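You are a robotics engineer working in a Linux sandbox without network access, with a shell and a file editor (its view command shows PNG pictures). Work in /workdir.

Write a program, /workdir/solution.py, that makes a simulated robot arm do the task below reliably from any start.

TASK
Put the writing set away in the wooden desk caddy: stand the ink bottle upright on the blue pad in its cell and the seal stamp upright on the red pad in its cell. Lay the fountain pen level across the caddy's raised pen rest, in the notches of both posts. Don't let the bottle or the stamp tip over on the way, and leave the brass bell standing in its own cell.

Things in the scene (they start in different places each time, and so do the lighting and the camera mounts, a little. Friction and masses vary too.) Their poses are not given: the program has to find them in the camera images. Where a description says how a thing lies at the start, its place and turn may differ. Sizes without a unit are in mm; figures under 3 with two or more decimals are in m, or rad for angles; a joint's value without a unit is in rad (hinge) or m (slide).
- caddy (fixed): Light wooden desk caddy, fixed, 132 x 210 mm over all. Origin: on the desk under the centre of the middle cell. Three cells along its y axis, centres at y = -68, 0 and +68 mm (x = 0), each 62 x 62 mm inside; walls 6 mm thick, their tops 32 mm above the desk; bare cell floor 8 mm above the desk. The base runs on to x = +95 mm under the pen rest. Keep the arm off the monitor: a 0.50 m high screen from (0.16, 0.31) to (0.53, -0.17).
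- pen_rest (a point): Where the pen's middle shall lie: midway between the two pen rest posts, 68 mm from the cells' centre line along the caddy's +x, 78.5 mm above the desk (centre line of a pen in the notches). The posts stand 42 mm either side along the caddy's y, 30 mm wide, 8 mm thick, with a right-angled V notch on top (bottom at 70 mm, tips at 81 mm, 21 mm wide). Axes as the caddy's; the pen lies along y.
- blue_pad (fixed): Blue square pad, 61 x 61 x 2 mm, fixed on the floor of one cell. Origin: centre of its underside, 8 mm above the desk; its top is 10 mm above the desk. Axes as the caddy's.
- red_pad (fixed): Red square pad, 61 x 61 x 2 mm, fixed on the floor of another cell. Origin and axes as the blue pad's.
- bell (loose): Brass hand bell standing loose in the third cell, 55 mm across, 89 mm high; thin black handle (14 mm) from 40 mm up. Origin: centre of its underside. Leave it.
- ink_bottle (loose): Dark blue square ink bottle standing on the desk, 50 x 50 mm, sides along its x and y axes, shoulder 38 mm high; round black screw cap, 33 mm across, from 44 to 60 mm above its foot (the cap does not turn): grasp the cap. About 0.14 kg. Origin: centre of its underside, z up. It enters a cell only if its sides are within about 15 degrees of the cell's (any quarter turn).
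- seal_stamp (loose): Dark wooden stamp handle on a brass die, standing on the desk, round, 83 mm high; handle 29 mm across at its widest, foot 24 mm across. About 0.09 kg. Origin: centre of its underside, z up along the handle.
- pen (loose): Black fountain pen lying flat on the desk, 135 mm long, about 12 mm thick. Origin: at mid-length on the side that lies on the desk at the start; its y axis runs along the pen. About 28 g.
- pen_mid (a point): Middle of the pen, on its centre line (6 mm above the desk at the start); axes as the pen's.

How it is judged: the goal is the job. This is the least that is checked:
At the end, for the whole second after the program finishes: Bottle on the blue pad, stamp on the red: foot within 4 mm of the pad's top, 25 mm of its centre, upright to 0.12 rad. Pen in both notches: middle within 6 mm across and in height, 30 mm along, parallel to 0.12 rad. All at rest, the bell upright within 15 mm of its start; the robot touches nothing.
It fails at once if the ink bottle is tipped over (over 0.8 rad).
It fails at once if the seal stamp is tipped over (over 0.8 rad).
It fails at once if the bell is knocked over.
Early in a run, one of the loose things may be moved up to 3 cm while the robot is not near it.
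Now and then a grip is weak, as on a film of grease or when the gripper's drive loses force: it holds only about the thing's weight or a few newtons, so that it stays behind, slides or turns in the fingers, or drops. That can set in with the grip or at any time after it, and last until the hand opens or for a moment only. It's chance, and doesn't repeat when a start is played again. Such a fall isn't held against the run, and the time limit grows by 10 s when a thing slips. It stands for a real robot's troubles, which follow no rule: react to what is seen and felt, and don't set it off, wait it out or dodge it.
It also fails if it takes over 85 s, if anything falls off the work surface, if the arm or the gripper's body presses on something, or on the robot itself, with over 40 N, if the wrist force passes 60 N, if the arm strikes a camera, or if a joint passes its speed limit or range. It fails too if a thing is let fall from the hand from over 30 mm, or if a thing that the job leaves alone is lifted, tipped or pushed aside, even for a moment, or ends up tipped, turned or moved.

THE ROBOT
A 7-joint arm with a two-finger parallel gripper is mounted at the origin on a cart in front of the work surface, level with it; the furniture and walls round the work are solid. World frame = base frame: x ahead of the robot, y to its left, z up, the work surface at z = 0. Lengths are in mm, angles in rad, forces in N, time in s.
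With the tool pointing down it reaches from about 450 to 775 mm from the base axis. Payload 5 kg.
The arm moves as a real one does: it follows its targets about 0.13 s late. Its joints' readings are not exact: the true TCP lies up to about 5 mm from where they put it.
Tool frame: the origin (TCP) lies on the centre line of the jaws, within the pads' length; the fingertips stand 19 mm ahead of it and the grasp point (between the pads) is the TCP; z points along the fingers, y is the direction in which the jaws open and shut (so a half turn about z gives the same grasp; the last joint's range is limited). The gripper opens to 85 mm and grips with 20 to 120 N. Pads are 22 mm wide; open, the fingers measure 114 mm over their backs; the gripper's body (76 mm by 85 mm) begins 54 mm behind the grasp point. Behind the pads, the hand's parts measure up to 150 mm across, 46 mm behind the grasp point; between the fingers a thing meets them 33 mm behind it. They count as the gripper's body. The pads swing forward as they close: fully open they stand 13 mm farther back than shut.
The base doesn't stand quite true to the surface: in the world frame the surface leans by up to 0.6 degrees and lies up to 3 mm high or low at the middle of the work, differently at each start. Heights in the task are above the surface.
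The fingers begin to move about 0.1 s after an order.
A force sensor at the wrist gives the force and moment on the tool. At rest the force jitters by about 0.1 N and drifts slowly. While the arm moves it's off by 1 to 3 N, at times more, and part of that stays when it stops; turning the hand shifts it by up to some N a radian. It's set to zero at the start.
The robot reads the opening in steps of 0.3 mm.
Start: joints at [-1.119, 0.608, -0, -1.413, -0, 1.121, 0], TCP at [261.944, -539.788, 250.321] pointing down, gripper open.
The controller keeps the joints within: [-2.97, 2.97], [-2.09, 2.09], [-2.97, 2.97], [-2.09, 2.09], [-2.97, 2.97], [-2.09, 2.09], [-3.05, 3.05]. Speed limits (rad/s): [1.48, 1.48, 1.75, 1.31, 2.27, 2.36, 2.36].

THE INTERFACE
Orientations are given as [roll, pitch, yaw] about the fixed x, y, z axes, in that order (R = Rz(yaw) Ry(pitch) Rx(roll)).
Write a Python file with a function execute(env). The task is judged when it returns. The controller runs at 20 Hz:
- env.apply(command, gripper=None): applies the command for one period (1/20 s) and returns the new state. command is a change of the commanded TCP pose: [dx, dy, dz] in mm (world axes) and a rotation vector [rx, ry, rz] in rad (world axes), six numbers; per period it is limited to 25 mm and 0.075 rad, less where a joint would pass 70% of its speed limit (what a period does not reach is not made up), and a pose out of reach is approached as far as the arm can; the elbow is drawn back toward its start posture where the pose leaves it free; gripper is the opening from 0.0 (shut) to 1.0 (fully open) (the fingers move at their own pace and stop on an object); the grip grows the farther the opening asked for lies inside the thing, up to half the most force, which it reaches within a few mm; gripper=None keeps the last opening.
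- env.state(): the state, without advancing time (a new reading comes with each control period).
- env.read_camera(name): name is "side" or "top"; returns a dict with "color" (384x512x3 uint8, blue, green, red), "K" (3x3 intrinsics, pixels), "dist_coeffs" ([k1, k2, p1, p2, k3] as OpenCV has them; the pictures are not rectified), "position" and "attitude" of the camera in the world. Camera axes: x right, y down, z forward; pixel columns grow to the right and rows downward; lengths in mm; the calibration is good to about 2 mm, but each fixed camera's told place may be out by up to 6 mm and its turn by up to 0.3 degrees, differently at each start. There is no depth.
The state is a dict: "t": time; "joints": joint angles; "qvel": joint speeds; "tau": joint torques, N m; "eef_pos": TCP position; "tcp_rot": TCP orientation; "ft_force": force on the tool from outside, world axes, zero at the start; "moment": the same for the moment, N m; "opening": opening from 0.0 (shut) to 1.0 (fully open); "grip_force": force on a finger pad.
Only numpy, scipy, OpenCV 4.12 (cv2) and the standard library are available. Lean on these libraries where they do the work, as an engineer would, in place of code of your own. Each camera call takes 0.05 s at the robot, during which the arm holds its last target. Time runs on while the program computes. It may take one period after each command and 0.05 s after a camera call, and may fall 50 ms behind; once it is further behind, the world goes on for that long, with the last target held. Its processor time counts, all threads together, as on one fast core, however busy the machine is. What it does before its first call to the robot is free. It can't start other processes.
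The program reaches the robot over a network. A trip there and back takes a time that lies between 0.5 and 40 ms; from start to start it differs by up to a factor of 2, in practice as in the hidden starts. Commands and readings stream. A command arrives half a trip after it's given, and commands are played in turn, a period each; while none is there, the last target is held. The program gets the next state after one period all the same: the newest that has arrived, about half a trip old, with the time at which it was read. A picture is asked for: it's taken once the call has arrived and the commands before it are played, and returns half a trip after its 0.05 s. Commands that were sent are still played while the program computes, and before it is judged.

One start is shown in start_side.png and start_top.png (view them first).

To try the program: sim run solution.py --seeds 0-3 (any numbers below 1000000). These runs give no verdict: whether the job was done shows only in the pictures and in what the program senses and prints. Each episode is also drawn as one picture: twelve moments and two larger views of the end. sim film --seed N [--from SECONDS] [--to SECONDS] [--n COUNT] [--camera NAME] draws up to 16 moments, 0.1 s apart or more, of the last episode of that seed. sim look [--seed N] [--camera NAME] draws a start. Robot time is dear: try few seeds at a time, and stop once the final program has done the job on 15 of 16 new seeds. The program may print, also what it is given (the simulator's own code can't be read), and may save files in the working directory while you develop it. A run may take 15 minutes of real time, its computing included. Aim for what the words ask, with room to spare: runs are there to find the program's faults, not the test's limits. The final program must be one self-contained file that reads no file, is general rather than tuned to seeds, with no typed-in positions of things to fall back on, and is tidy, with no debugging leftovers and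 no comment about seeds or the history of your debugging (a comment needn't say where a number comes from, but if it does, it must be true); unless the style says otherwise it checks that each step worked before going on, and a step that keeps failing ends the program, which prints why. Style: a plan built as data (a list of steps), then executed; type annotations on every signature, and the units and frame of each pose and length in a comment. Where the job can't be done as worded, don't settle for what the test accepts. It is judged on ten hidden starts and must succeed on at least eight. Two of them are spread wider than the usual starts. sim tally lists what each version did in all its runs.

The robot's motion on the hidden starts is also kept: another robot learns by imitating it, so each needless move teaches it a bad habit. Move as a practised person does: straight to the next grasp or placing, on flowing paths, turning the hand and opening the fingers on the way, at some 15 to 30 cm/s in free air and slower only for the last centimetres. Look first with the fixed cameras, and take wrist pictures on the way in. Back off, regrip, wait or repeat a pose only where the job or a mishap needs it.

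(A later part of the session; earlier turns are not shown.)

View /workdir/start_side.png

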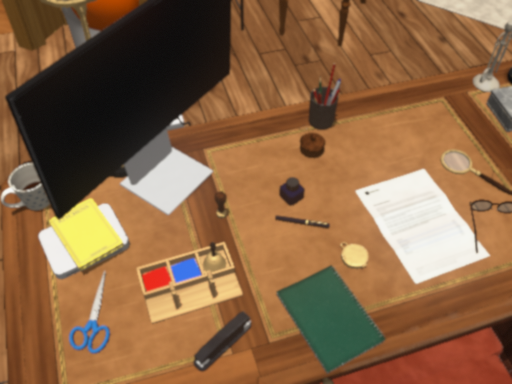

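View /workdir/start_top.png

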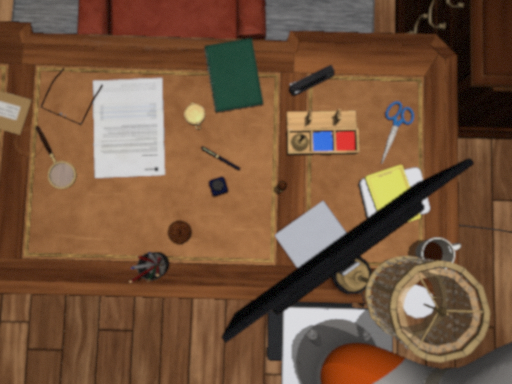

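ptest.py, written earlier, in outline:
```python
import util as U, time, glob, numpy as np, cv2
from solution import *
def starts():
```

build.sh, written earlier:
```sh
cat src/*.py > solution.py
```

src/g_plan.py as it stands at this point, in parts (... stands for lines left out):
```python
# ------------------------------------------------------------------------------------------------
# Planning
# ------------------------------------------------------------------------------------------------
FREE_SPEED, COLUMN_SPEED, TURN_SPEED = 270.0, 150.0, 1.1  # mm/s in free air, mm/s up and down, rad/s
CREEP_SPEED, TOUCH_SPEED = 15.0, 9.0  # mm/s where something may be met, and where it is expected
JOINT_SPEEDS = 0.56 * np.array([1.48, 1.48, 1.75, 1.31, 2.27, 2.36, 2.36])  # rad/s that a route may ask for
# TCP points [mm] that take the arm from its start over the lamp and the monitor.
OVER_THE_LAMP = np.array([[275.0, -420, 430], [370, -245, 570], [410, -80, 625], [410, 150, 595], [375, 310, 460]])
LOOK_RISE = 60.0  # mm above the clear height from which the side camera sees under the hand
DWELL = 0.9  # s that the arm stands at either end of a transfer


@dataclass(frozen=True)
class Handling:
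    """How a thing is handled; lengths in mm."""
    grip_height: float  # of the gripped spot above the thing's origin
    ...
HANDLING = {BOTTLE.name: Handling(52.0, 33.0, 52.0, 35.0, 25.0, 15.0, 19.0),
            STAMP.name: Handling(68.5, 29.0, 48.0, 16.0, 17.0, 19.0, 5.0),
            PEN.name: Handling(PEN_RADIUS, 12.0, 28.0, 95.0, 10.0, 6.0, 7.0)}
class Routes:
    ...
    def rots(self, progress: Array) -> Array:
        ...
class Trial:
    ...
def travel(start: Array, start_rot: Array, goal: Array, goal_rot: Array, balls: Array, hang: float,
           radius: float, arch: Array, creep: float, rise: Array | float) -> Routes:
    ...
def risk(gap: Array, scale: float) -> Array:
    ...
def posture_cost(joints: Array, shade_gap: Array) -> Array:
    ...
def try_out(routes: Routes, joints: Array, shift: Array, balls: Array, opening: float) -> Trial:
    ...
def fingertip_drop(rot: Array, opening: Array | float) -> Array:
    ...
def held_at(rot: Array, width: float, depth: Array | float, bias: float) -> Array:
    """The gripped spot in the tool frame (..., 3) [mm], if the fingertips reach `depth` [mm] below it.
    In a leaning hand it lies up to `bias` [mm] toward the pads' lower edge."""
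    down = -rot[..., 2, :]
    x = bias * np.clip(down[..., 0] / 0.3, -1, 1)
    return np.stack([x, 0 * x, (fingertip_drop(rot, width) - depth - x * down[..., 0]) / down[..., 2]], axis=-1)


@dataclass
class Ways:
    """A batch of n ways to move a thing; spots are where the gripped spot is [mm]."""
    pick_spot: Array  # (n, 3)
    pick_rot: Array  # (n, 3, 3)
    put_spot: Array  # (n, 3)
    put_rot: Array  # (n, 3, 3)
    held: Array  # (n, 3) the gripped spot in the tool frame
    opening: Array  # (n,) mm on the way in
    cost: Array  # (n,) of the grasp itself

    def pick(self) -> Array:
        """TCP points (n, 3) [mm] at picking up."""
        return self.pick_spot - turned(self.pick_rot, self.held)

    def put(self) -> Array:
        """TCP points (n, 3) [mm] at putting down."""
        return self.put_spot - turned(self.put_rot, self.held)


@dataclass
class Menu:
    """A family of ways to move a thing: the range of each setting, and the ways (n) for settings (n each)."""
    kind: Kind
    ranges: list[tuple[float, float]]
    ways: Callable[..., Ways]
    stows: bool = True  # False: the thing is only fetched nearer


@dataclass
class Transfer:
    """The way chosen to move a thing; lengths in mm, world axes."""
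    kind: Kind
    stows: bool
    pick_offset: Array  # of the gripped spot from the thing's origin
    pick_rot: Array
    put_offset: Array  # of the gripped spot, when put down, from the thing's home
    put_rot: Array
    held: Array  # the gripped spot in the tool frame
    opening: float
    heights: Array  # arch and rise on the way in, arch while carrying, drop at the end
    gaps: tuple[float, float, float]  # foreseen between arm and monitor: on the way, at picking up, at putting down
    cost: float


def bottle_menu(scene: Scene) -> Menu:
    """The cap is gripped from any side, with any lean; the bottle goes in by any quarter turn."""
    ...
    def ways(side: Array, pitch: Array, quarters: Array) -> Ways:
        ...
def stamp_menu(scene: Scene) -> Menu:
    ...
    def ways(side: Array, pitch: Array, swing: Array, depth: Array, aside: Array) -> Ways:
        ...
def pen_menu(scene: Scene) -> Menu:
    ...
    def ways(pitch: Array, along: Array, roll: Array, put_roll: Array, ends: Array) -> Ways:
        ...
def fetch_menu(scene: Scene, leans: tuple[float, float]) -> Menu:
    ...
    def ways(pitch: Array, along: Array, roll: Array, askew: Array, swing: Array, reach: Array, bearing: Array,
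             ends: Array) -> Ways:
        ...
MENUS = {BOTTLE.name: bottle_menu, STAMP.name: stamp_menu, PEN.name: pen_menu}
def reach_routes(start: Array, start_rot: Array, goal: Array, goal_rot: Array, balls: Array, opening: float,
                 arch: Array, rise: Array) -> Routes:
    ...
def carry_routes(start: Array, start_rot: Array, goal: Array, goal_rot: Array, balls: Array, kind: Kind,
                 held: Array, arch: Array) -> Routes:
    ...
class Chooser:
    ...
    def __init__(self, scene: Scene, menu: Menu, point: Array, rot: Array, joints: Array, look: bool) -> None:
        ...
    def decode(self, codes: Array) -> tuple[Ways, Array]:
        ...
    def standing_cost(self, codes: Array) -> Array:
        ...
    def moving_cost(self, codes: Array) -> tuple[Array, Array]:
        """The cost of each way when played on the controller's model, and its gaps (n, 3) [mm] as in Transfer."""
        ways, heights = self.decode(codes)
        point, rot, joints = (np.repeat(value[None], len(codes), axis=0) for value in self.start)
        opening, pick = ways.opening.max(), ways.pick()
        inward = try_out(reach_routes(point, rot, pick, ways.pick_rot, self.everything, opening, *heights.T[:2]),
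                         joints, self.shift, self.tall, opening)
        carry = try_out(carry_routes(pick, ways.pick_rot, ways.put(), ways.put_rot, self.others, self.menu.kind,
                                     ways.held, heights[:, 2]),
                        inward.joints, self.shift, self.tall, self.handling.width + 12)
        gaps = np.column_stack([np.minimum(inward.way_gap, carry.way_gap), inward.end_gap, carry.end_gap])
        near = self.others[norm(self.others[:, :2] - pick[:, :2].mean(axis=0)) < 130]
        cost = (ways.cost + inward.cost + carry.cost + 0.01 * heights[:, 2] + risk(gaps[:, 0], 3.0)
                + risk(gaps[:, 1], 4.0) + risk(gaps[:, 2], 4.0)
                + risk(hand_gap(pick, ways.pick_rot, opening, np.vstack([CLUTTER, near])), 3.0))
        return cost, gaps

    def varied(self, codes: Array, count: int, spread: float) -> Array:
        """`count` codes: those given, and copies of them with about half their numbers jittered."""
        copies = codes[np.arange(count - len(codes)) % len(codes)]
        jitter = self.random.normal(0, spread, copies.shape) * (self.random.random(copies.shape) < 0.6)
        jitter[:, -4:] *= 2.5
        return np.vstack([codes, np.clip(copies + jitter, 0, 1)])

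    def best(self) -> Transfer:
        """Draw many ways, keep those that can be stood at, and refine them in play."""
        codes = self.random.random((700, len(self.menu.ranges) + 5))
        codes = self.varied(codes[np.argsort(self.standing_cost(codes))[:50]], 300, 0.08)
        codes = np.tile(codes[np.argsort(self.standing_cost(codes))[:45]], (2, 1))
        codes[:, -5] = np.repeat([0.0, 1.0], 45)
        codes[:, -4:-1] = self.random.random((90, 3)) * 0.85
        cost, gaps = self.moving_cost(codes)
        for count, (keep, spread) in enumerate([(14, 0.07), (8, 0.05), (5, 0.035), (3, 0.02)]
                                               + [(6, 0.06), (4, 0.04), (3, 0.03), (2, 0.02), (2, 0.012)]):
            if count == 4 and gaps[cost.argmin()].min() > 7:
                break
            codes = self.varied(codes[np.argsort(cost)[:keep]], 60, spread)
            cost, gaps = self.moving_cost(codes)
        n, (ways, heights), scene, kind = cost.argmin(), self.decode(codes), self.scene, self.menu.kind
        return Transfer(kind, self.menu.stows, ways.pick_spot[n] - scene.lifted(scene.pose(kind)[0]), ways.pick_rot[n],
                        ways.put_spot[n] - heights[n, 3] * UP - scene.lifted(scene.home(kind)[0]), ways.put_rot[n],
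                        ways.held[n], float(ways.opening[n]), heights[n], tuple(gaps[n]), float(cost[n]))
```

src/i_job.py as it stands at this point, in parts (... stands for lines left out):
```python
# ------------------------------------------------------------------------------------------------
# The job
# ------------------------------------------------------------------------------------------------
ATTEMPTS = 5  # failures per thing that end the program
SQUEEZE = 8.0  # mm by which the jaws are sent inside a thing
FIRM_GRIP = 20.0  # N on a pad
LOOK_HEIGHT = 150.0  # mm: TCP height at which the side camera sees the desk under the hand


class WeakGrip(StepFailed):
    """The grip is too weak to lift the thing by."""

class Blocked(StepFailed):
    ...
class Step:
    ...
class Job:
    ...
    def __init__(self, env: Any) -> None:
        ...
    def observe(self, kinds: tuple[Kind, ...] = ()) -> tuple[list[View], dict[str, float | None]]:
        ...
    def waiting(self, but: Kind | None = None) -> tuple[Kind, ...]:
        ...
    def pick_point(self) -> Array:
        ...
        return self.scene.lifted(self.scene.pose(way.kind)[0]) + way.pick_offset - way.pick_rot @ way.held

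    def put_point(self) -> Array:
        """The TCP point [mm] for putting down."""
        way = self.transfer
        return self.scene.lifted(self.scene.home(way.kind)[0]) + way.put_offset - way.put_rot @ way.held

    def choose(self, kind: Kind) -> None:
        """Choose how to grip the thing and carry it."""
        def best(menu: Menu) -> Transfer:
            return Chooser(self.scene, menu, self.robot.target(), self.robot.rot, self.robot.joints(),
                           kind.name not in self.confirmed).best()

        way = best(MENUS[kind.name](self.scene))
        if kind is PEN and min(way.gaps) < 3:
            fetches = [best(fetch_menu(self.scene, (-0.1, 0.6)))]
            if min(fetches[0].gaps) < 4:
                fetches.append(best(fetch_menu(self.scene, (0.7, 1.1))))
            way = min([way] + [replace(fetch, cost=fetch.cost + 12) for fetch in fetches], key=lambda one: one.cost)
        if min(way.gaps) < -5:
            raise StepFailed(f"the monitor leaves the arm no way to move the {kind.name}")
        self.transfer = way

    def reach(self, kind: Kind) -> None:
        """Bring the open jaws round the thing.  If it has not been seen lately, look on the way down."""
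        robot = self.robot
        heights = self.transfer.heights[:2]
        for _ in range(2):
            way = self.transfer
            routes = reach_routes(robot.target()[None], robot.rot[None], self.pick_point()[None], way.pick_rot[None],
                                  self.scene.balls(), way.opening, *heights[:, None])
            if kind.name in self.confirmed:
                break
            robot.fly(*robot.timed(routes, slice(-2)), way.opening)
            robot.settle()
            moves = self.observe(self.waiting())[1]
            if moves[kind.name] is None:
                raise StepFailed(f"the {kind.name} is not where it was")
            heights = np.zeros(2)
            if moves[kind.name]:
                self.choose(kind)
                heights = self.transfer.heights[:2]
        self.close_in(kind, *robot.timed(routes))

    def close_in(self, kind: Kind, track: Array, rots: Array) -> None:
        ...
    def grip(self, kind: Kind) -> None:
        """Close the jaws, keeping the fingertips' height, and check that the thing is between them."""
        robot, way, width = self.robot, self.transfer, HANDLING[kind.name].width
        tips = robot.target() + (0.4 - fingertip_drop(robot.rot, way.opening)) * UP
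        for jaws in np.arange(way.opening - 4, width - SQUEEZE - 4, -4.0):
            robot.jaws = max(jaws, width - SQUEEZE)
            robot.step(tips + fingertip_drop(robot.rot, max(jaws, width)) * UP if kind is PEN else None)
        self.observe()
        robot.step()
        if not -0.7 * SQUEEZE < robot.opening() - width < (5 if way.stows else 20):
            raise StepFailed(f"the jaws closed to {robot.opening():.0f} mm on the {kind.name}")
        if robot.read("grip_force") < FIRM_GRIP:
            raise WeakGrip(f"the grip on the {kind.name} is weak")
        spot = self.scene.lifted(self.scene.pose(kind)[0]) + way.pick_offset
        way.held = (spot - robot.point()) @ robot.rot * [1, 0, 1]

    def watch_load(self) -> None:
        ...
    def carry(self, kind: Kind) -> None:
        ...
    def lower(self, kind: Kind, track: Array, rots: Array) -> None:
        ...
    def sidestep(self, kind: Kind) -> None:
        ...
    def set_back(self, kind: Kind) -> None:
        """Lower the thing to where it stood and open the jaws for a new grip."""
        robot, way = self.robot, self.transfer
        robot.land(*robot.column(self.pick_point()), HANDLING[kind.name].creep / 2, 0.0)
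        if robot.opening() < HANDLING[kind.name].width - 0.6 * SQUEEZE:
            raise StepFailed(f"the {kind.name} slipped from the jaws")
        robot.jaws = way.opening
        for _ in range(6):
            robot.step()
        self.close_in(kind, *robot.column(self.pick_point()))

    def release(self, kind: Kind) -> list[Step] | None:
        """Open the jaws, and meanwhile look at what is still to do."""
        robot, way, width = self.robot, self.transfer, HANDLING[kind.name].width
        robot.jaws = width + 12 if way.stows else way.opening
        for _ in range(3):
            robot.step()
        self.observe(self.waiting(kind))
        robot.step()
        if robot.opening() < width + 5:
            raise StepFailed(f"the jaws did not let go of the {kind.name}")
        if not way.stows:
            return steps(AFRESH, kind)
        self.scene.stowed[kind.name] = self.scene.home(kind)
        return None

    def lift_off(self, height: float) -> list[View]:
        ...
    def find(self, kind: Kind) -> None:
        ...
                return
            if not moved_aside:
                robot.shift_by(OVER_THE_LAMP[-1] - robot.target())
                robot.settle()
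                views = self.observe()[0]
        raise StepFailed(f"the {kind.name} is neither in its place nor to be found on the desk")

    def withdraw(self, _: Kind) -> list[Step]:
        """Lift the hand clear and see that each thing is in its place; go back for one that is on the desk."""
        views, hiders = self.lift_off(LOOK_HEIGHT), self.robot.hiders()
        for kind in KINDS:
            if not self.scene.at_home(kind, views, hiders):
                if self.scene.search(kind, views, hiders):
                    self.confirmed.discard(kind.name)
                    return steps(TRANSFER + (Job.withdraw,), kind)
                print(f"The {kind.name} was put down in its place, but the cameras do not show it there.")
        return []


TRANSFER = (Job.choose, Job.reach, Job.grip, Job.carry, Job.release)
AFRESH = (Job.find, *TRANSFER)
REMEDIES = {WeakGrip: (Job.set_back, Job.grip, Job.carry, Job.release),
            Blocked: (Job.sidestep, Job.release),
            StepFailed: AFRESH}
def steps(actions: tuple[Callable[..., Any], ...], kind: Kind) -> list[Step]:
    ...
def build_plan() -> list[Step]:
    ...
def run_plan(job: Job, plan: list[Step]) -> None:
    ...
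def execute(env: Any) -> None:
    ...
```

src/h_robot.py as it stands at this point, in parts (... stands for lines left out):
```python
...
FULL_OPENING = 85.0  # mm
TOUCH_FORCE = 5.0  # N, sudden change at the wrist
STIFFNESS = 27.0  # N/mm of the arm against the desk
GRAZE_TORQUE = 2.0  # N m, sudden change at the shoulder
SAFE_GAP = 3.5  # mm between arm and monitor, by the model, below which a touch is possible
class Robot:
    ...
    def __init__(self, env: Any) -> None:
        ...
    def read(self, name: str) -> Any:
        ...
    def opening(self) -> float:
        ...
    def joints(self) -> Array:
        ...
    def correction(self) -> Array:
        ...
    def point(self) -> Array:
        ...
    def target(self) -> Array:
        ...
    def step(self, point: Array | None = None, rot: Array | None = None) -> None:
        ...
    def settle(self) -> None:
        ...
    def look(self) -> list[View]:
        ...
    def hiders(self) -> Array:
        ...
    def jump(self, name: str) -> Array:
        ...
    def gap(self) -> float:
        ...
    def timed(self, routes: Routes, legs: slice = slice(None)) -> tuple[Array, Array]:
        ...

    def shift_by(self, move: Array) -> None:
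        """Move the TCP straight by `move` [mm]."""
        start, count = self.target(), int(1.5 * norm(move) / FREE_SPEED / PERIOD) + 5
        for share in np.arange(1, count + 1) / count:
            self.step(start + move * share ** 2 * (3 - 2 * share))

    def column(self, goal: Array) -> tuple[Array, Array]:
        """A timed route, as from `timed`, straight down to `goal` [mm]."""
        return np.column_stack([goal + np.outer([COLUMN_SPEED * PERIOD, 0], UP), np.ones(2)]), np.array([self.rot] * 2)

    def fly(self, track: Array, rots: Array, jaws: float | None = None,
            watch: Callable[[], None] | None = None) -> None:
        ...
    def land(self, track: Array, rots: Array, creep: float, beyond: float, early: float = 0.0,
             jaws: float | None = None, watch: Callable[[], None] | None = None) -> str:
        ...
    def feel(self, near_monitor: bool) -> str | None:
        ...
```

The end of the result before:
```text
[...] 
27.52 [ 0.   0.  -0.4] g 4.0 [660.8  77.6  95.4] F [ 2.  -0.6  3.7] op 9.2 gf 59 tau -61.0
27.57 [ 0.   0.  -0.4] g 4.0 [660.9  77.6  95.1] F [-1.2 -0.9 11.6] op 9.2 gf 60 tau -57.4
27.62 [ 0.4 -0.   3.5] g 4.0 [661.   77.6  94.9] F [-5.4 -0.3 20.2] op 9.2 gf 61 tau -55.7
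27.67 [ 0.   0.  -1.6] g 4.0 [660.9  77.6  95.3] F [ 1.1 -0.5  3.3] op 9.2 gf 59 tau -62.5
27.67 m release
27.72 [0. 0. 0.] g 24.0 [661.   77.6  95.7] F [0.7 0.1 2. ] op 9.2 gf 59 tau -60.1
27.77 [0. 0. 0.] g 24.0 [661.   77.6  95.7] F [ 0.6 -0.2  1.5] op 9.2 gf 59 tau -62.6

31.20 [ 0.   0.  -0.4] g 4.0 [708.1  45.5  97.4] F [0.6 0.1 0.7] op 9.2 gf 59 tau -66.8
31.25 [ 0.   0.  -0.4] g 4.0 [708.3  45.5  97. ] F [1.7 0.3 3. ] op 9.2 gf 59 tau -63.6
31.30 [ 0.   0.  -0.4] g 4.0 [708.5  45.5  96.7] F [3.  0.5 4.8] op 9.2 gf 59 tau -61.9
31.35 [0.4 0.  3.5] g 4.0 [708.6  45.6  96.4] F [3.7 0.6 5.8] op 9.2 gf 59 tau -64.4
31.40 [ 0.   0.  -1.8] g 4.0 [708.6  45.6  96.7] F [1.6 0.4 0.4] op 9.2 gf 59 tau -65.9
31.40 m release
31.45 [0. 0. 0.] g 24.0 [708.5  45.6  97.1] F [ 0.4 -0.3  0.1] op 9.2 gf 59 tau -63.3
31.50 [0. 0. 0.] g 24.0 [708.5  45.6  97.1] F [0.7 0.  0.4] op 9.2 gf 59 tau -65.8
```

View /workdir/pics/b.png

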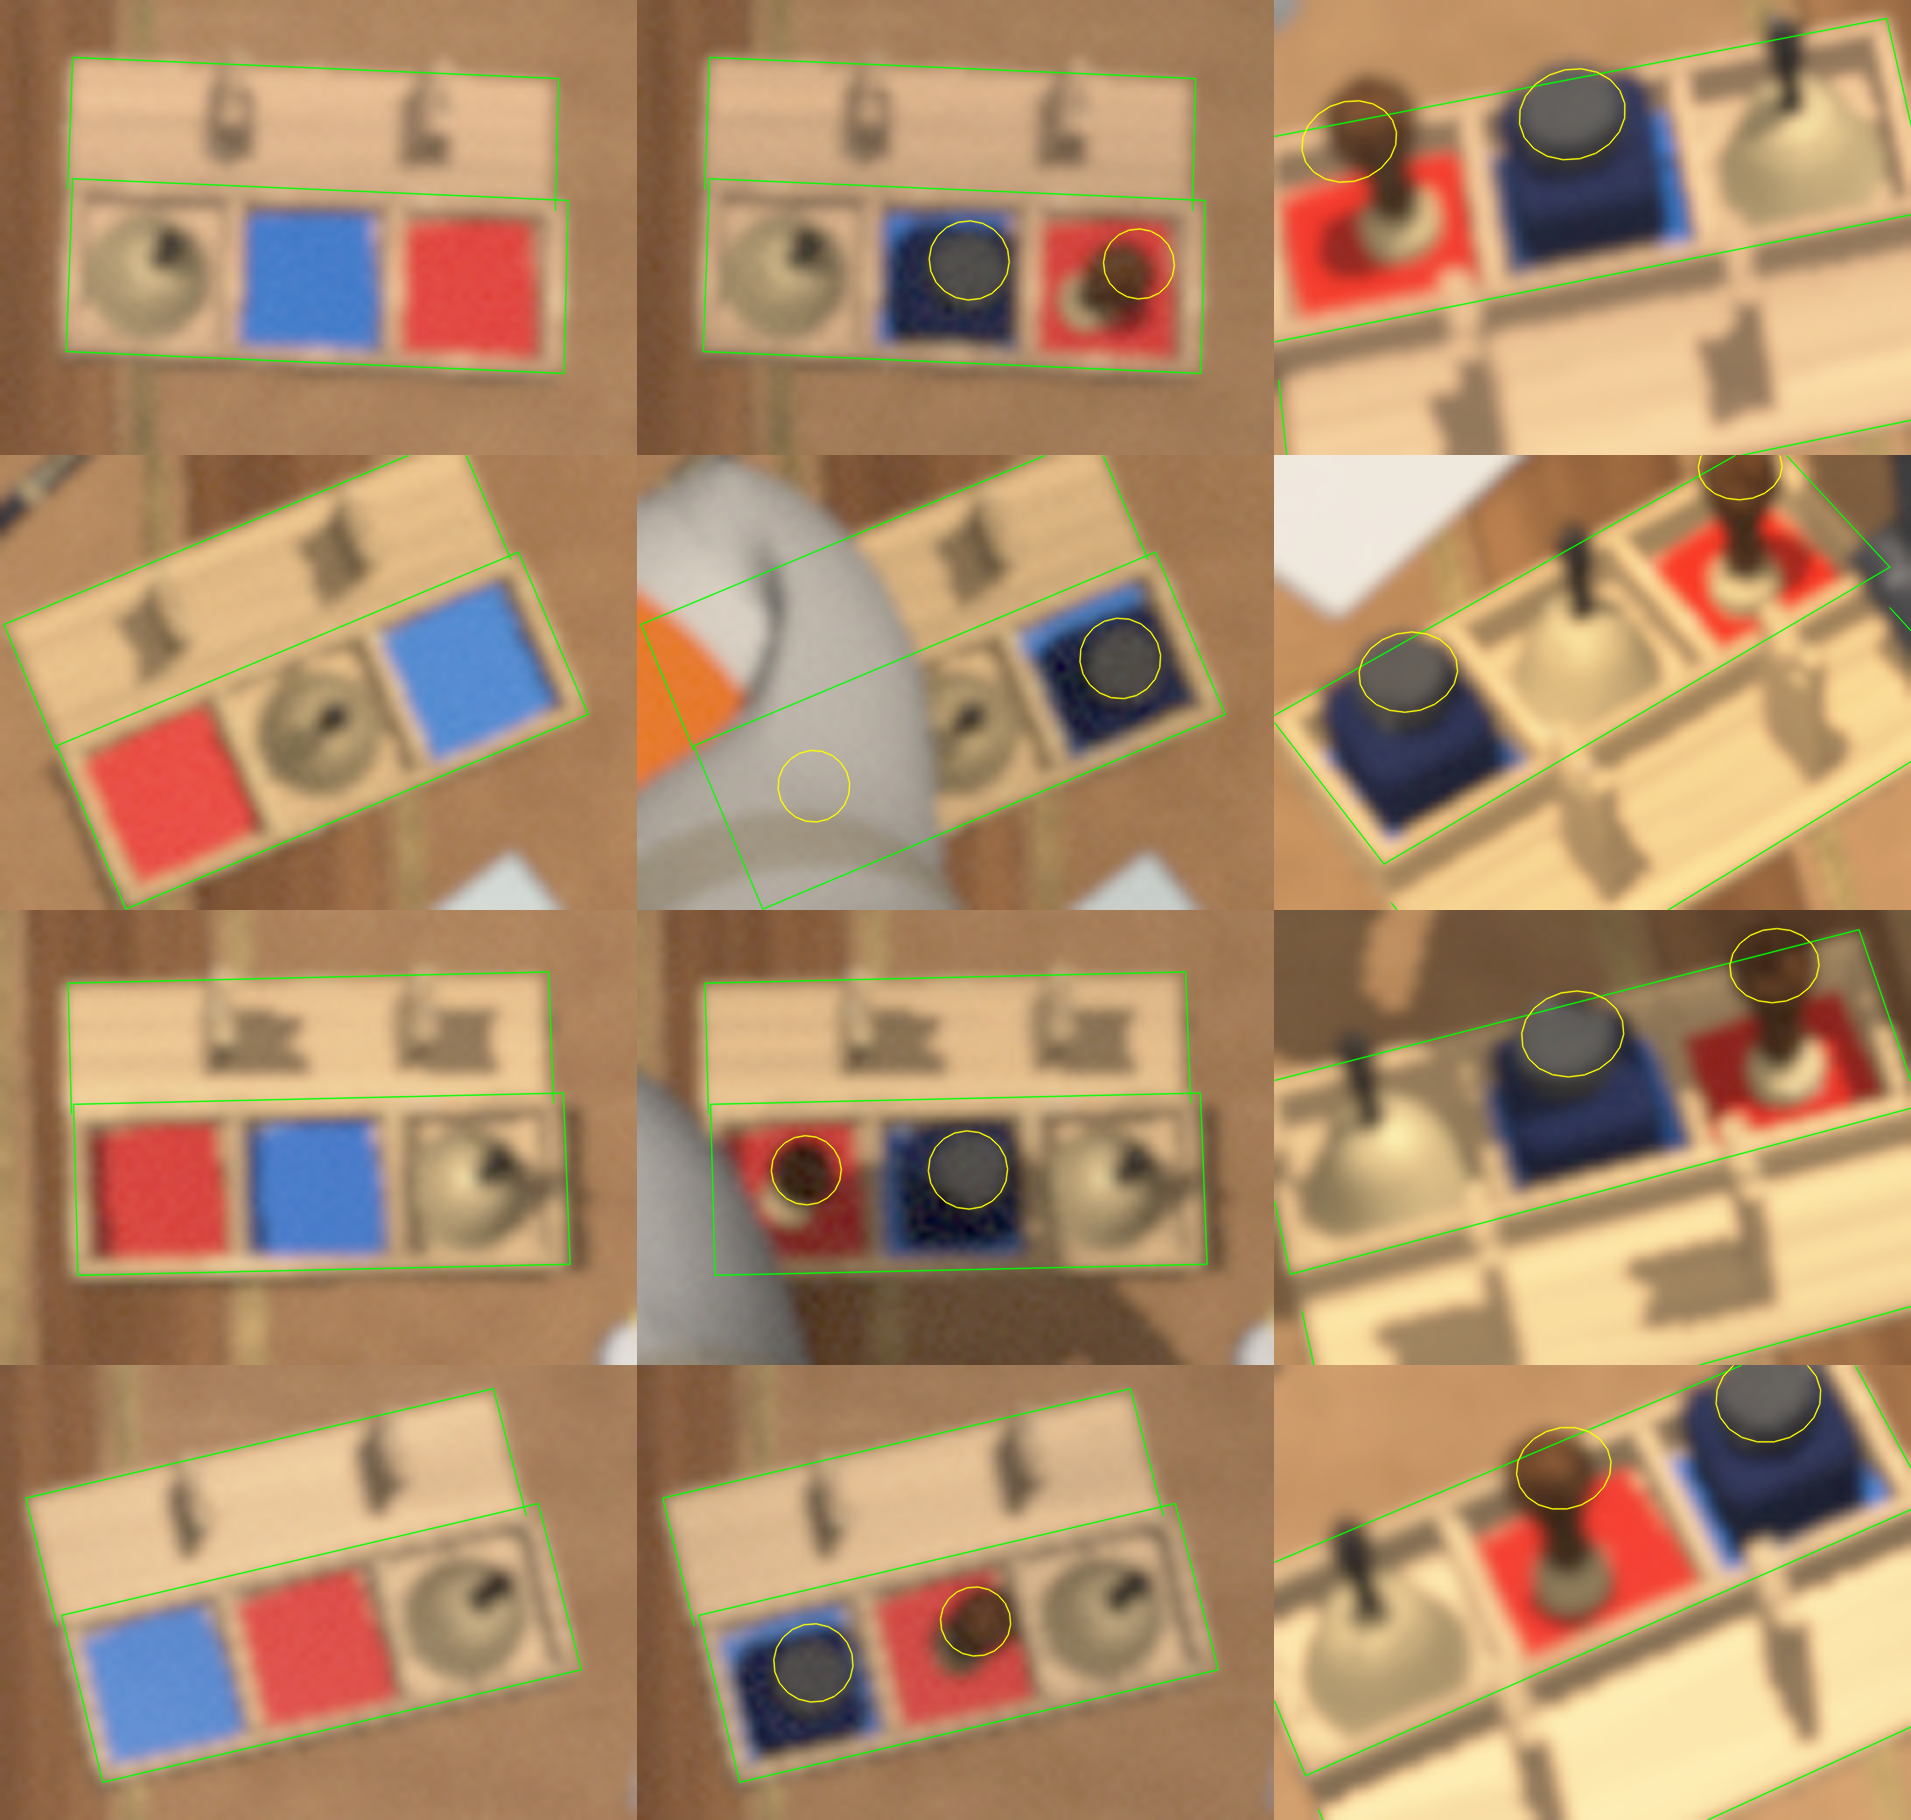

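```bash
cd /workdir && cat > cap.py <<'EOF'
from ptest import *
ims=[]
CAP=[Part(rings([(59.5,16.0)],32),(-1.0,1.5,1.0))]
for k,d in enumerate(starts()):
    V=[View.of(c,d[c]) for c in ('top','side')]; sc=Scene(V); out=[]
    for v,s in zip(V,sc.sightings[BOTTLE.name]):
        c=fit_outline(v,CAP,s.point,np.eye(3),NO_BALLS,False)
        o=((c.point-s.point))[:2]
        out.append('%s r%.1f a%4.0f s%.2f'%(o,norm(o),np.degrees(np.arctan2(o[1],o[0])-s.yaw)%90,c.support))
        if k<12:
            z=9;w=15; o=np.round(v.project(s.point+[0,0,35])-w)
            im=cv2.resize(cv2.getRectSubPix(v.image,(2*w+1,2*w+1),tuple(map(float,o+w))).clip(0,255).astype(np.uint8),None,fx=z,fy=z,interpolation=cv2.INTER_CUBIC)
            im=(255*(im/255)**.55).astype(np.uint8)
            for P in (rings([(60,16.5)]),np.array([[25,25,20],[-25,25,20],[-25,-25,20],[25,-25,20]])):
                p=((v.project(s.point+P@turn('z',s.yaw).T)-o+.5)*z*16).astype(np.int32); cv2.polylines(im,[p],True,(0,255,255),1,cv2.LINE_AA,4)
            ims.append(im)
    print(k,'yaw %.2f'%s.yaw,out)
cv2.imwrite('pics/b.png',np.vstack([np.hstack(ims[i:i+6]) for i in range(0,24,6)]))
EOF
OMP_NUM_THREADS=1 python3 cap.py
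```

View /workdir/pics/b.png

```text
0 yaw 0.71 ['[-0.13  1.11] r1.1 a  57 s1.00', '[0.79 2.33] r2.5 a  31 s0.39']
1 yaw 1.27 ['[ 1.04 -1.63] r1.9 a  51 s1.00', '[ 2.21 -1.16] r2.5 a  80 s0.48']
2 yaw 1.32 ['[-2.17 -1.96] r2.9 a  53 s0.89', '[-1.11 -0.04] r1.1 a  16 s0.36']
3 yaw 1.25 ['[-0.93 -0.17] r0.9 a  28 s1.00', '[-2.98 -0.13] r3.0 a  21 s0.50']
4 yaw 1.30 ['[-0.75  0.25] r0.8 a  86 s1.00', '[0.35 0.01] r0.3 a  18 s0.48']
5 yaw 0.33 ['[-1.51 -1.81] r2.4 a  29 s0.96', '[ 1.18 -1.23] r1.7 a  25 s0.41']
6 yaw 0.48 ['[ 0.57 -1.34] r1.5 a  86 s0.59', '[ 2.42 -0.6 ] r2.5 a  49 s0.37']
7 yaw 1.17 ['[ 0.29 -0.69] r0.8 a  48 s1.00', '[-0.89  0.22] r0.9 a   9 s0.38']
8 yaw 0.42 ['[ 0.04 -0.74] r0.7 a  68 s1.00', '[-1.12  1.02] r1.5 a  24 s0.35']
9 yaw 0.86 ['[-0.31  0.77] r0.8 a  62 s1.00', '[0.55 1.14] r1.3 a  15 s0.40']
10 yaw 0.56 ['[ 0.02 -1.62] r1.6 a  62 s0.96', '[-0.01 -0.  ] r0.0 a  63 s0.28']
11 yaw 1.00 ['[ 0.35 -0.97] r1.0 a  53 s1.00', '[0.52 0.77] r0.9 a  88 s0.26']
12 yaw 0.69 ['[ 0.16 -0.39] r0.4 a  78 s1.00', '[-4.34 -8.63] r9.7 a  24 s0.33']
13 yaw 0.82 ['[-1.35 -0.66] r1.5 a  73 s0.89', '[ 0.12 -0.36] r0.4 a  61 s0.38']
14 yaw 1.10 ['[-1.96 -1.32] r2.4 a  67 s1.00', '[-0.55  1.1 ] r1.2 a  54 s0.37']
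15 yaw 0.88 ['[-0.16 -1.38] r1.4 a  35 s0.95', '[ 2.51 -0.92] r2.7 a  19 s0.38']
16 yaw 0.23 ['[-0.22 -0.34] r0.4 a  42 s1.00', '[ 1.91 -0.73] r2.0 a  56 s0.37']
17 yaw 0.19 ['[-2.33 -1.72] r2.9 a  28 s1.00', '[ 0.05 -1.44] r1.4 a  81 s0.36']
18 yaw 1.15 ['[ 0.65 -1.99] r2.1 a  44 s1.00', '[ 2.61 -0.15] r2.6 a  21 s0.42']
19 yaw -0.06 ['[-1.  -1.1] r1.5 a  47 s1.00', '[-1.92  1.09] r2.2 a  64 s0.38']
20 yaw 0.61 ['[-0.75 -0.7 ] r1.0 a   8 s1.00', '[0.86 1.29] r1.5 a  21 s0.30']
21 yaw 1.39 ['[-0.2 -0.4] r0.4 a  72 s0.85', '[ 0.88 -1.15] r1.5 a  48 s0.46']
22 yaw 1.36 ['[ 0.37 -0.15] r0.4 a  80 s1.00', '[3.36 0.64] r3.4 a  23 s0.35']
```

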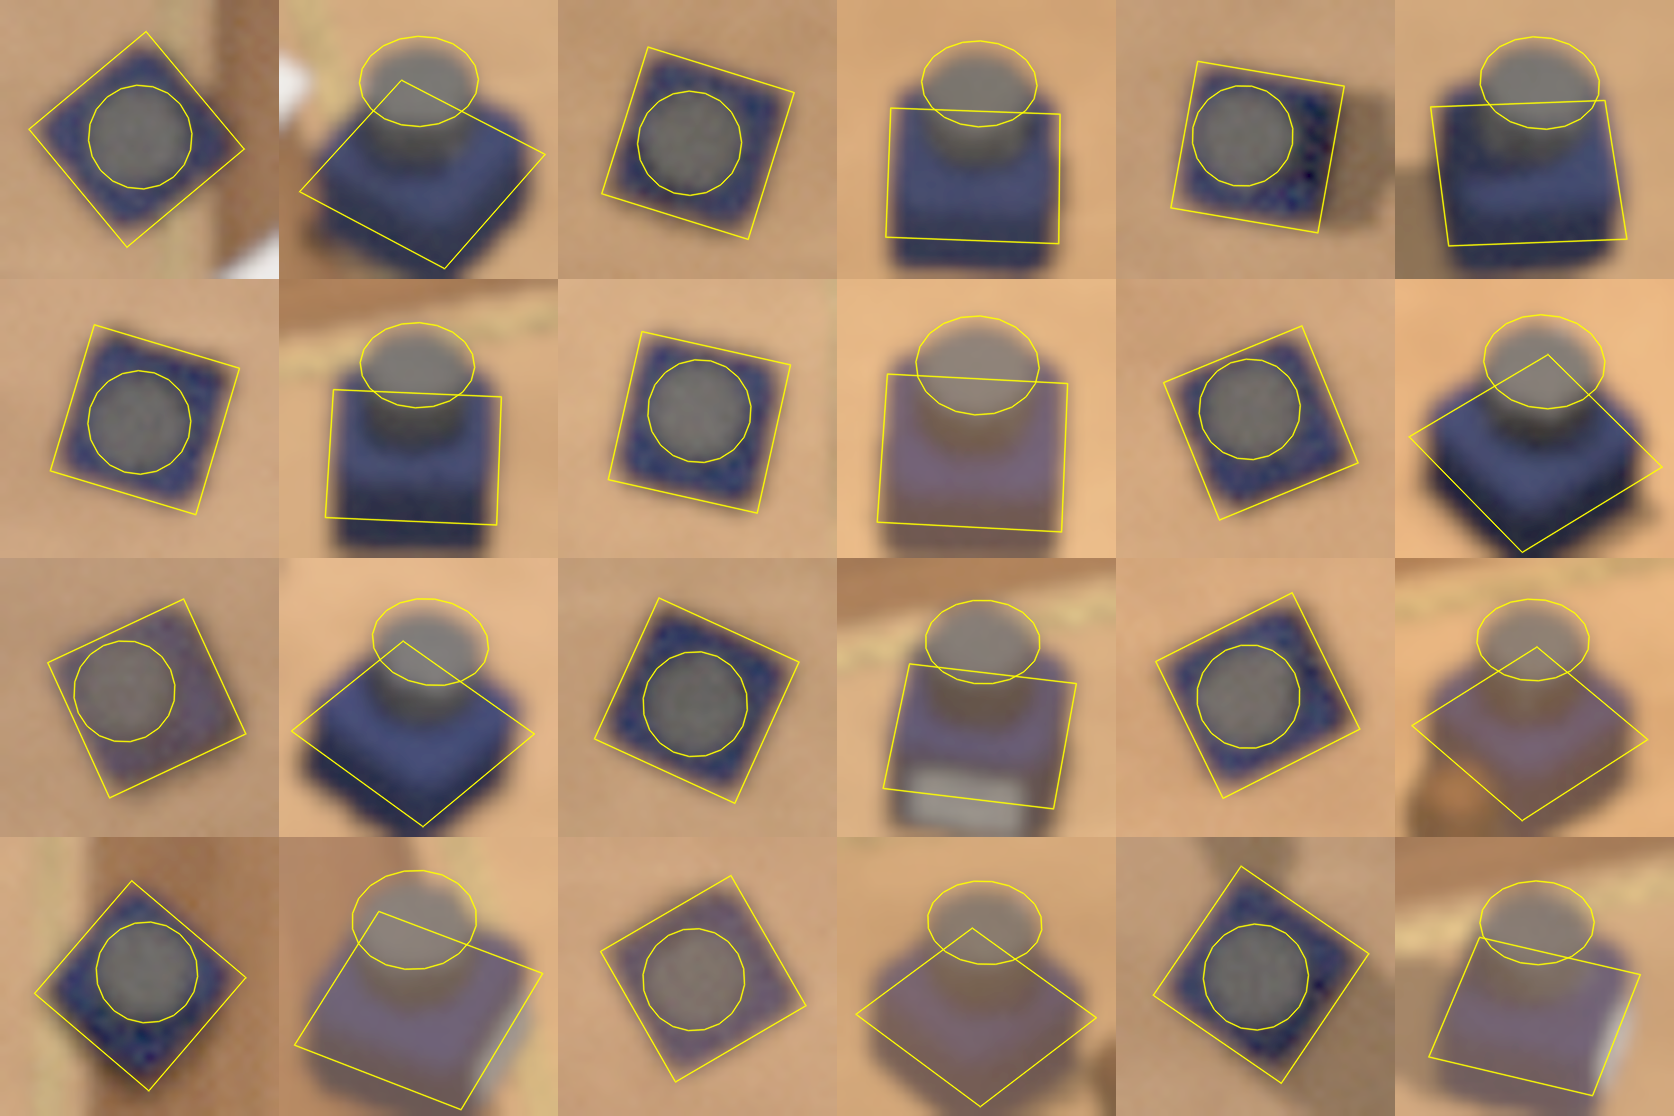

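```bash
cd /workdir && python3 - <<'EOF'
def sub(f,a,b):
    s=open(f).read(); assert s.count(a)==1,(f,a,s.count(a)); open(f,'w').write(s.replace(a,b))
g='src/g_plan.py'; j='src/i_job.py'; h='src/h_robot.py'
sub(g,"150.0, 1.1  #","150.0, 1.25  #")
sub(g,"0.56 * np.array","0.58 * np.array")
sub(g,"    cost: float\n\n\ndef bottle_menu","    cost: float\n    code: Array  # see Chooser\n\n\ndef bottle_menu")
sub(g,"""        cost = (ways.cost + inward.cost + carry.cost + 0.01 * heights[:, 2] + risk(gaps[:, 0], 3.0)
""","""        humps = heights[:, 2] + heights[:, :2].sum(axis=1) * (0.3 if self.look else 1.0)
        cost = (ways.cost + inward.cost + carry.cost + 0.016 * humps + risk(gaps[:, 0], 3.0)
""")
s=open(g).read(); s=s[:s.index("    def best(self)")]+'''    def best(self) -> Transfer:
        """Draw many ways, keep those that can be stood at, and refine them in play."""
        codes = self.random.random((700, len(self.menu.ranges) + 5))
        codes = self.varied(codes[np.argsort(self.standing_cost(codes))[:50]], 300, 0.08)
        codes = np.tile(codes[np.argsort(self.standing_cost(codes))[:45]], (2, 1))
        codes[:, -5] = np.repeat([0.0, 1.0], 45)
        codes[:, -4:-1] = self.random.random((90, 3)) * 0.85
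        way, codes = self.refined(codes, [(14, 0.07), (8, 0.05), (5, 0.035), (3, 0.02)])
        if min(way.gaps) < ROOMY_GAP:
            way, _ = self.refined(self.varied(codes[:6], 60, 0.06), [(4, 0.04), (3, 0.03), (2, 0.02), (2, 0.012)])
        return way

    def adapted(self, way: Transfer) -> Transfer:
        """A way much like one that was chosen before the thing moved, for the hand that is now above it."""
        code = way.code.copy()
        code[-4:-2] = 0.0
        return self.refined(self.varied(code[None], 40, 0.02), [(3, 0.02)])[0]

    def refined(self, codes: Array, rounds: list[tuple[int, float]]) -> tuple[Transfer, Array]:
        """The best way after `rounds` of keeping so many codes and varying them so much; and the last codes,
        best first."""
        cost, gaps = self.moving_cost(codes)
        for keep, spread in rounds:
            codes = self.varied(codes[np.argsort(cost)[:keep]], 60, spread)
            cost, gaps = self.moving_cost(codes)
        n, (ways, heights), scene, kind = cost.argmin(), self.decode(codes), self.scene, self.menu.kind
        way = Transfer(kind, self.menu.stows, ways.pick_spot[n] - scene.lifted(scene.pose(kind)[0]), ways.pick_rot[n],
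                       ways.put_spot[n] - heights[n, 3] * UP - scene.lifted(scene.home(kind)[0]), ways.put_rot[n],
                       ways.held[n], float(ways.opening[n]), heights[n], tuple(gaps[n]), float(cost[n]), codes[n])
        return way, codes[np.argsort(cost)]


'''
s=s.replace("DWELL = 0.9","ROOMY_GAP = 7.0  # mm between arm and monitor with which a way is good enough\nDWELL = 0.9")
open(g,'w').write(s)
sub(j,"FIRM_GRIP = 20.0","FIRM_GRIP = 45.0")
sub(j,'''    def choose(self, kind: Kind) -> None:
        """Choose how to grip the thing and carry it."""
        def best(menu: Menu) -> Transfer:
            return Chooser(self.scene, menu, self.robot.target(), self.robot.rot, self.robot.joints(),
                           kind.name not in self.confirmed).best()

        way = best(MENUS[kind.name](self.scene))
        if kind is PEN and min(way.gaps) < 3:
            fetches = [best(fetch_menu(self.scene, (-0.1, 0.6)))]
            if min(fetches[0].gaps) < 4:
                fetches.append(best(fetch_menu(self.scene, (0.7, 1.1))))
''','''    def chooser(self, menu: Menu) -> Chooser:
        """A search of that menu, from where the arm stands."""
        return Chooser(self.scene, menu, self.robot.target(), self.robot.rot, self.robot.joints(),
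                       menu.kind.name not in self.confirmed)

    def choose(self, kind: Kind) -> None:
        """Choose how to grip the thing and carry it."""
        way = self.chooser(MENUS[kind.name](self.scene)).best()
        if kind is PEN and min(way.gaps) < 3:
            fetches = [self.chooser(fetch_menu(self.scene, (-0.1, 0.6))).best()]
            if min(fetches[0].gaps) < 4:
                fetches.append(self.chooser(fetch_menu(self.scene, (0.7, 1.1))).best())
''')
sub(j,'''    def reach(self''','''    def adapt(self, kind: Kind) -> None:
        """The thing has moved: keep to the way chosen if that still leaves room."""
        old = self.transfer
        if old.stows:
            self.transfer = self.chooser(MENUS[kind.name](self.scene)).adapted(old)
        if not old.stows or self.transfer.cost > old.cost + 3:
            self.choose(kind)

    def reach(self''')
sub(j,"                self.choose(kind)\n                heights","                self.adapt(kind)\n                heights")
sub(j,'''        """Close the jaws, keeping the fingertips' height, and check that the thing is between them."""
        robot, way, width = self.robot, self.transfer, HANDLING[kind.name].width
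        tips = robot.target() + (0.4 - fingertip_drop(robot.rot, way.opening)) * UP
        for jaws in np.arange(way.opening - 4, width - SQUEEZE - 4, -4.0):
            robot.jaws = max(jaws, width - SQUEEZE)
            robot.step(tips + fingertip_drop(robot.rot, max(jaws, width)) * UP if kind is PEN else None)
''','''        """Close the jaws and check that the thing is firmly between them."""
        robot, way, width = self.robot, self.transfer, HANDLING[kind.name].width
        robot.move_jaws(width - SQUEEZE, width, on_desk=kind is PEN)
''')
sub(j,'''        robot.jaws = way.opening
        for _ in range(6):
            robot.step()
''','''        robot.move_jaws(way.opening, HANDLING[kind.name].width, on_desk=kind is PEN)
''')
sub(j,'''        robot.jaws = width + 12 if way.stows else way.opening
        for _ in range(3):
            robot.step()
''','''        robot.move_jaws(width + 12, width, on_desk=not way.stows)
''')
sub(j,'''    def withdraw(self, _: Kind) -> list[Step]:
        """Lift the hand clear and see that each thing is in its place; go back for one that is on the desk."""
        views, hiders = self.lift_off(LOOK_HEIGHT), self.robot.hiders()
        for kind in KINDS:
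            if not self.scene.at_home(kind, views, hiders):
                if self.scene.search(kind, views, hiders):
                    self.confirmed.discard(kind.name)
                    return steps(TRANSFER + (Job.withdraw,), kind)
                print(f"The {kind.name} was put down in its place, but the cameras do not show it there.")
        return []
''','''    def withdraw(self, kind: Kind) -> list[Step] | None:
        """Lift the hand clear and see that the last thing has stayed in its place; if not, go back for it."""
        views = self.lift_off(LOOK_HEIGHT)
        if self.scene.at_home(kind, views, self.robot.hiders()):
            return None
        if self.scene.search(kind, views, self.robot.hiders()):
            self.confirmed.discard(kind.name)
            return steps((*TRANSFER, Job.withdraw), kind)
        print(f"The {kind.name} was put down in its place, but the cameras do not show it there.")
        return None
''')
sub(h,"    def column(",'''    def move_jaws(self, jaws: float, width: float, on_desk: bool) -> None:
        """Open or close the jaws to `jaws` [mm] about a thing `width` mm wide.  The pads swing as they move, so
        `on_desk` the hand follows to keep the fingertips just off the desk."""
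        start = max(self.jaws, width)
        tips = self.target() + (0.5 - fingertip_drop(self.rot, start)) * UP
        for self.jaws in np.linspace(start, jaws, int(abs(jaws - start) / 4.5) + 2)[1:]:
            self.step(tips + fingertip_drop(self.rot, max(self.jaws, width)) * UP if on_desk else None)

    def column(''')
sub(h,"        for self.jaws in np.linspace(start, jaws, int(abs(jaws - start) / 4.5) + 2)[1:]:\n            self.step(tips + fingertip_drop(self.rot, max(self.jaws, width))","        for opening in np.linspace(start, jaws, int(abs(jaws - start) / 4.5) + 2)[1:]:\n            self.jaws = opening\n            self.step(tips + fingertip_drop(self.rot, max(opening, width))")
sub('dev_tail.txt',"name == 'choose' and T","name in ('choose', 'adapt') and T")
sub('dev_tail.txt',"('choose', 'reach',","('choose', 'adapt', 'reach',")
sub('dev_tail.txt',"'%.1f' % (self.target()[2] - track[-1, 2]))","'%.1f' % (self.target()[2] - track[-1, 2]), self.touch[1] if o == 'touched' else '')")
EOF
sh build.sh; sim run dev.py --seeds 4,9,14,15 2>&1 || true
```

```text
seed 4: ran (36.48 s, 2.27 s of it while the program computed)
  peaks (forces smoothed over 0.04 s; joint_speed as a share of its limit): {'wrist_N': 23.18, 'joint_speed': 0.53}
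  printed:
    log r137578
      0.0 ink bottle cost 20.4 gaps 19 10 5 pick 160/0.31 put  85/0.31 h [ 15. 168.  15.   4.] [536. 250.] [608.  14.]
            track ink bottle 18.9
      6.8 ink bottle cost 15.3 gaps 14 10 6 pick 163/0.32 put  88/0.32 h [15.  0. 15.  5.] [526. 266.] [608.  14.]
      8.4   reach    gap 10.0 end 10.0 shade -36 F 3 open 52.0 grip 0 q6 0.48 err 4.6 
      8.9   grip     gap 8.8 end 9.2 shade 27 F 12 open 30.4 grip 58 q6 0.47 err 0.3 [-3.3 -0.  11.4]
            land cramped 2.2 
     12.8   carry    gap 4.0 end 4.0 shade -31 F 12 open 30.4 grip 59 q6 0.46 err 1.6 
     13.1   release  gap 3.0 end 3.2 shade -24 F 2 open 44.9 grip 0 q6 0.88 err 0.0 
     13.1 seal stamp cost 6.8 gaps 22 32 19 pick 140/0.33 put 130/0.33 h [18.  5. 19.  0.] [491. 354.] [612. 150.]
     15.8   reach    gap 3.2 end 32.7 shade -35 F 2 open 47.9 grip 0 q6 0.76 err 3.2 
     16.3   grip     gap 32.1 end 32.1 shade 70 F 6 open 26.3 grip 59 q6 0.75 err 0.2 [-4.2  0.   1.7]
            land touched 0.8 [-0.8  0.   9. ]
     19.1   carry    gap 21.7 end 21.9 shade 6 F 17 open 26.3 grip 59 q6 0.69 err 0.2 
     19.5   release  gap 21.8 end 21.8 shade 11 F 2 open 41.1 grip 0 q6 0.69 err 0.0 
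     19.5 FETCH cost 21.7 gaps 16 10 19 pick -166/0.28 put 165/0.28 h [23.  4. 23.  0.] [606. 368.] [679.  81.]
            land touched 1.9 [-4.6 -2.6 14.8]
            desk touch surprise 1.6
     22.7   reach    gap 11.3 end 11.7 shade -7 F 28 open 40.8 grip 1 q6 0.46 err 0.1 
     23.4   grip     gap 10.8 end 10.8 shade 8 F 9 open 8.9 grip 59 q6 0.45 err 0.3 [-4.7  0.  18.3]
            land touched 0.8 [-4.3 -1.5 12.2]
     25.1   carry    gap 10.7 end 19.5 shade 14 F 27 open 8.6 grip 59 q6 0.45 err 0.3 
     25.4   release  gap 19.5 end 19.7 shade 81 F 1 open 23.9 grip 0 q6 0.49 err 0.1 
            track pen None
     26.6   find     gap 19.8 end 30.4 shade 79 F 2 open 28.1 grip 0 q6 0.49 err 0.2 
     26.6 pen cost 10.4 gaps 26 11 9 pick -118/0.16 put 157/0.36 h [ 32.  61. 109.   0.] [525. 379.] [679.  81.]
            land touched 0.2 [-1.1 -1.4  6.9]
            desk touch surprise 0.7
     29.8   reach    gap 9.7 end 10.2 shade 21 F 17 open 28.1 grip 0 q6 0.56 err 0.3 
     30.3   grip     gap 10.1 end 10.3 shade 22 F 5 open 9.5 grip 59 q6 0.56 err 0.1 [-3.3  0.  16.4]
            land touched 1.6 [3.8 0.1 6.3]
     33.9   carry    gap 8.4 end 9.0 shade -16 F 9 open 9.5 grip 59 q6 0.51 err 0.3 
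     34.3   release  gap 9.0 end 10.7 shade 5 F 3 open 23.9 grip 0 q6 0.51 err 0.1 
            home pen True [None, '[ 0.9 21.7] v0.97 s0.83 y-0.01']
     35.1   withdraw gap 10.7 end 22.8 shade -18 F 3 open 23.9 grip 0 q6 0.52 err 0.2 
seed 9: ran (24.94 s, 1.47 s of it while the program computed)
  peaks (forces smoothed over 0.04 s; joint_speed as a share of its limit): {'wrist_N': 12.79, 'joint_speed': 0.4}
  printed:
    log r132989
      0.0 ink bottle cost 76.3 gaps 9 -1 -3 pick 133/0.39 put 102/0.39 h [43. 64. 16. 19.] [528. 169.] [668. -54.]
            track ink bottle 24.8
      7.2 ink bottle cost 68.0 gaps 11 1 -3 pick 134/0.38 put 102/0.38 h [ 42. 189.  19.  19.] [514. 191.] [668. -52.]
      7.2 ink bottle cost 68.0 gaps 11 1 -3 pick 134/0.38 put 102/0.38 h [ 42. 189.  19.  19.] [514. 191.] [668. -52.]
     16.0   reach    gap 2.3 end 2.3 shade -47 F 3 open 52.0 grip 0 q6 0.54 err 1.0 
     16.5   grip     gap 2.4 end 2.5 shade 52 F 13 open 30.2 grip 58 q6 0.54 err 0.3 [-4.  -0.  13.1]
            land grazed 32.8 
     18.8   carry    gap -1.6 end -1.6 shade -43 F 13 open 30.7 grip 41 q6 0.54 err 3.2 
    Trying again: the ink bottle stopped 33 mm above its rest.
            land grazed 29.6 
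     20.4   sidestep gap -3.1 end -3.1 shade -43 F 2 open 30.7 grip 41 q6 0.87 err 2.9 
    Trying again: the ink bottle stopped 30 mm above its rest.
            land grazed 30.3 
     21.6   sidestep gap -5.5 end -5.5 shade -45 F 2 open 30.7 grip 41 q6 0.87 err 2.8 
    Trying again: the ink bottle stopped 30 mm above its rest.
            land grazed 32.5 
     22.7   sidestep gap -6.8 end -6.8 shade -47 F 3 open 30.7 grip 41 q6 0.88 err 2.8 
    Trying again: the ink bottle stopped 32 mm above its rest.
            land grazed 35.5 
     23.6   sidestep gap -7.3 end -7.3 shade -48 F 3 open 30.7 grip 41 q6 0.89 err 2.8 
    Giving up: the ink bottle stopped 35 mm above its rest.
seed 14: stopped at 20.52 s: the arm or the gripper's body pressed on something with over 40 N (arm forearm on monitor_c0) (20.52 s, 1.7 s of it while the program computed)
  peaks (forces smoothed over 0.04 s; joint_speed as a share of its limit): {'wrist_N': 21.51, 'joint_speed': 0.56}
  printed:
    log r92126
      0.0 ink bottle cost 11.4 gaps 26 13 11 pick 117/0.29 put  77/0.29 h [17. 63. 15.  0.] [404. 325.] [585.  63.]
            track pen 13.5
      7.7   reach    gap 13.6 end 13.6 shade -6 F 3 open 52.0 grip 0 q6 0.80 err 4.4 
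      8.3   grip     gap 12.3 end 12.3 shade 58 F 14 open 30.4 grip 58 q6 0.78 err 0.3 [-4.2 -0.  10.3]
            land touched 1.1 [-4.7  1.3 19.1]
     12.6   carry    gap 10.3 end 10.4 shade -27 F 26 open 30.4 grip 59 q6 0.78 err 0.5 
            track pen 4.6
     12.9   release  gap 10.2 end 10.8 shade -24 F 2 open 44.9 grip 0 q6 0.94 err 0.0 
     12.9 seal stamp cost 6.1 gaps 23 26 23 pick  82/0.41 put 101/0.41 h [15.  1. 16.  0.] [477. 208.] [561. 129.]
     14.8   reach    gap 10.8 end 28.8 shade -25 F 3 open 47.9 grip 0 q6 0.94 err 4.1 
     15.3   grip     gap 26.2 end 26.3 shade 39 F 10 open 26.0 grip 58 q6 1.01 err 0.2 [-4.1  0.   8.3]
            land touched 0.6 [-1.7  1.4 15.1]
     17.8   carry    gap 24.9 end 25.0 shade 10 F 22 open 26.0 grip 59 q6 0.88 err 0.3 
     18.1   release  gap 24.9 end 25.1 shade 14 F 2 open 41.1 grip 0 q6 0.88 err 0.0 
     18.1 FETCH cost 35.5 gaps 6 12 20 pick 160/1.09 put 171/1.09 h [ 32. 108.  37.   0.] [648. 272.] [648.  88.]
     20.5   reach    gap -8.5 end -8.5 shade 15 F 3 open 56.5 grip 0 q6 0.45 err 10.1 
seed 15: stopped at 43.44 s: the arm or the gripper's body pressed on something with over 40 N (arm wrist1 on monitor_c0) (43.44 s, 2.58 s of it while the program computed)
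  peaks (forces smoothed over 0.04 s; joint_speed as a share of its limit): {'wrist_N': 17.9, 'joint_speed': 0.52}
  printed:
    log r68960
      0.0 ink bottle cost 12.8 gaps 36 14 14 pick  71/0.32 put 110/0.32 h [34. 68. 15.  0.] [414. 370.] [582.  94.]
            track ink bottle 27.6
      6.7 ink bottle cost 7.3 gaps 35 21 16 pick  76/0.37 put 113/0.37 h [15.  0. 16.  0.] [400. 346.] [581.  94.]
      7.9   reach    gap 22.7 end 22.7 shade -3 F 2 open 52.0 grip 0 q6 1.12 err 3.7 
      8.4   grip     gap 21.5 end 21.7 shade 63 F 10 open 30.2 grip 59 q6 1.11 err 0.3 [-4.7 -0.  12.8]
            land touched -0.3 [-3.2  0.5 15.4]
     12.8   carry    gap 14.7 end 14.8 shade -41 F 22 open 30.2 grip 59 q6 0.72 err 0.4 
     13.1   release  gap 14.5 end 14.7 shade 4 F 2 open 44.9 grip 0 q6 0.72 err 0.0 
     13.1 seal stamp cost 8.1 gaps 20 21 14 pick 115/0.45 put  99/0.45 h [15. 16. 15.  0.] [502. 200.] [580.  26.]
     15.0   reach    gap 14.7 end 20.9 shade -9 F 3 open 47.9 grip 0 q6 0.72 err 3.4 
     15.5   grip     gap 21.0 end 21.3 shade 60 F 7 open 26.0 grip 59 q6 0.77 err 0.3 [-4.2 -0.   9.1]
            land touched 0.1 [0.1 0.2 9.2]
     18.8   carry    gap 13.1 end 13.2 shade -15 F 17 open 26.0 grip 59 q6 0.77 err 0.2 
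     19.1   release  gap 13.1 end 13.1 shade 3 F 1 open 41.1 grip 0 q6 0.80 err 0.0 
     19.1 FETCH cost 34.7 gaps 8 9 23 pick 173/0.87 put 165/0.87 h [ 27. 149.  15.   0.] [575. 426.] [651.  92.]
            land grazed 149.8 
     22.5   reach    gap 2.4 end 2.4 shade -7 F 2 open 53.8 grip 0 q6 0.45 err 3.5 
    Trying again: the arm grazed something 146 mm above the pen.
     23.1   find     gap 2.3 end 3.9 shade 134 F 2 open 53.8 grip 0 q6 0.45 err 0.2 
     23.1 FETCH cost 47.8 gaps 4 8 18 pick 167/0.91 put -180/0.91 h [ 43. 260.  20.   0.] [576. 426.] [651.  92.]
            land touched -1.2 [-2.7  0.2  8. ]
            desk touch surprise -2.6
     39.8   reach    gap -6.8 end 20.6 shade 123 F 15 open 49.7 grip 0 q6 0.28 err 0.3 
     40.5   grip     gap 20.4 end 21.6 shade 157 F 7 open 9.2 grip 58 q6 0.28 err 0.3 [-7.  -0.  18.7]
            land touched -1.2 [-1.4 -0.2  6.3]
     42.5   carry    gap 17.9 end 18.1 shade 158 F 14 open 8.9 grip 58 q6 -0.09 err 0.1 
     42.8   release  gap 18.1 end 18.1 shade 184 F 1 open 23.9 grip 0 q6 -0.09 err 0.1 
     43.4   find     gap 1.9 end 1.9 shade 181 F 2 open 28.1 grip 0 q6 -0.09 err 26.1 
seed 4 drawn, picture: /workdir/pics/film_43_4.png
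seed 9 drawn, picture: /workdir/pics/film_43_9.png
seed 14 drawn, picture: /workdir/pics/film_43_14.png
seed 15 drawn, picture: /workdir/pics/film_43_15.png
4 run
```

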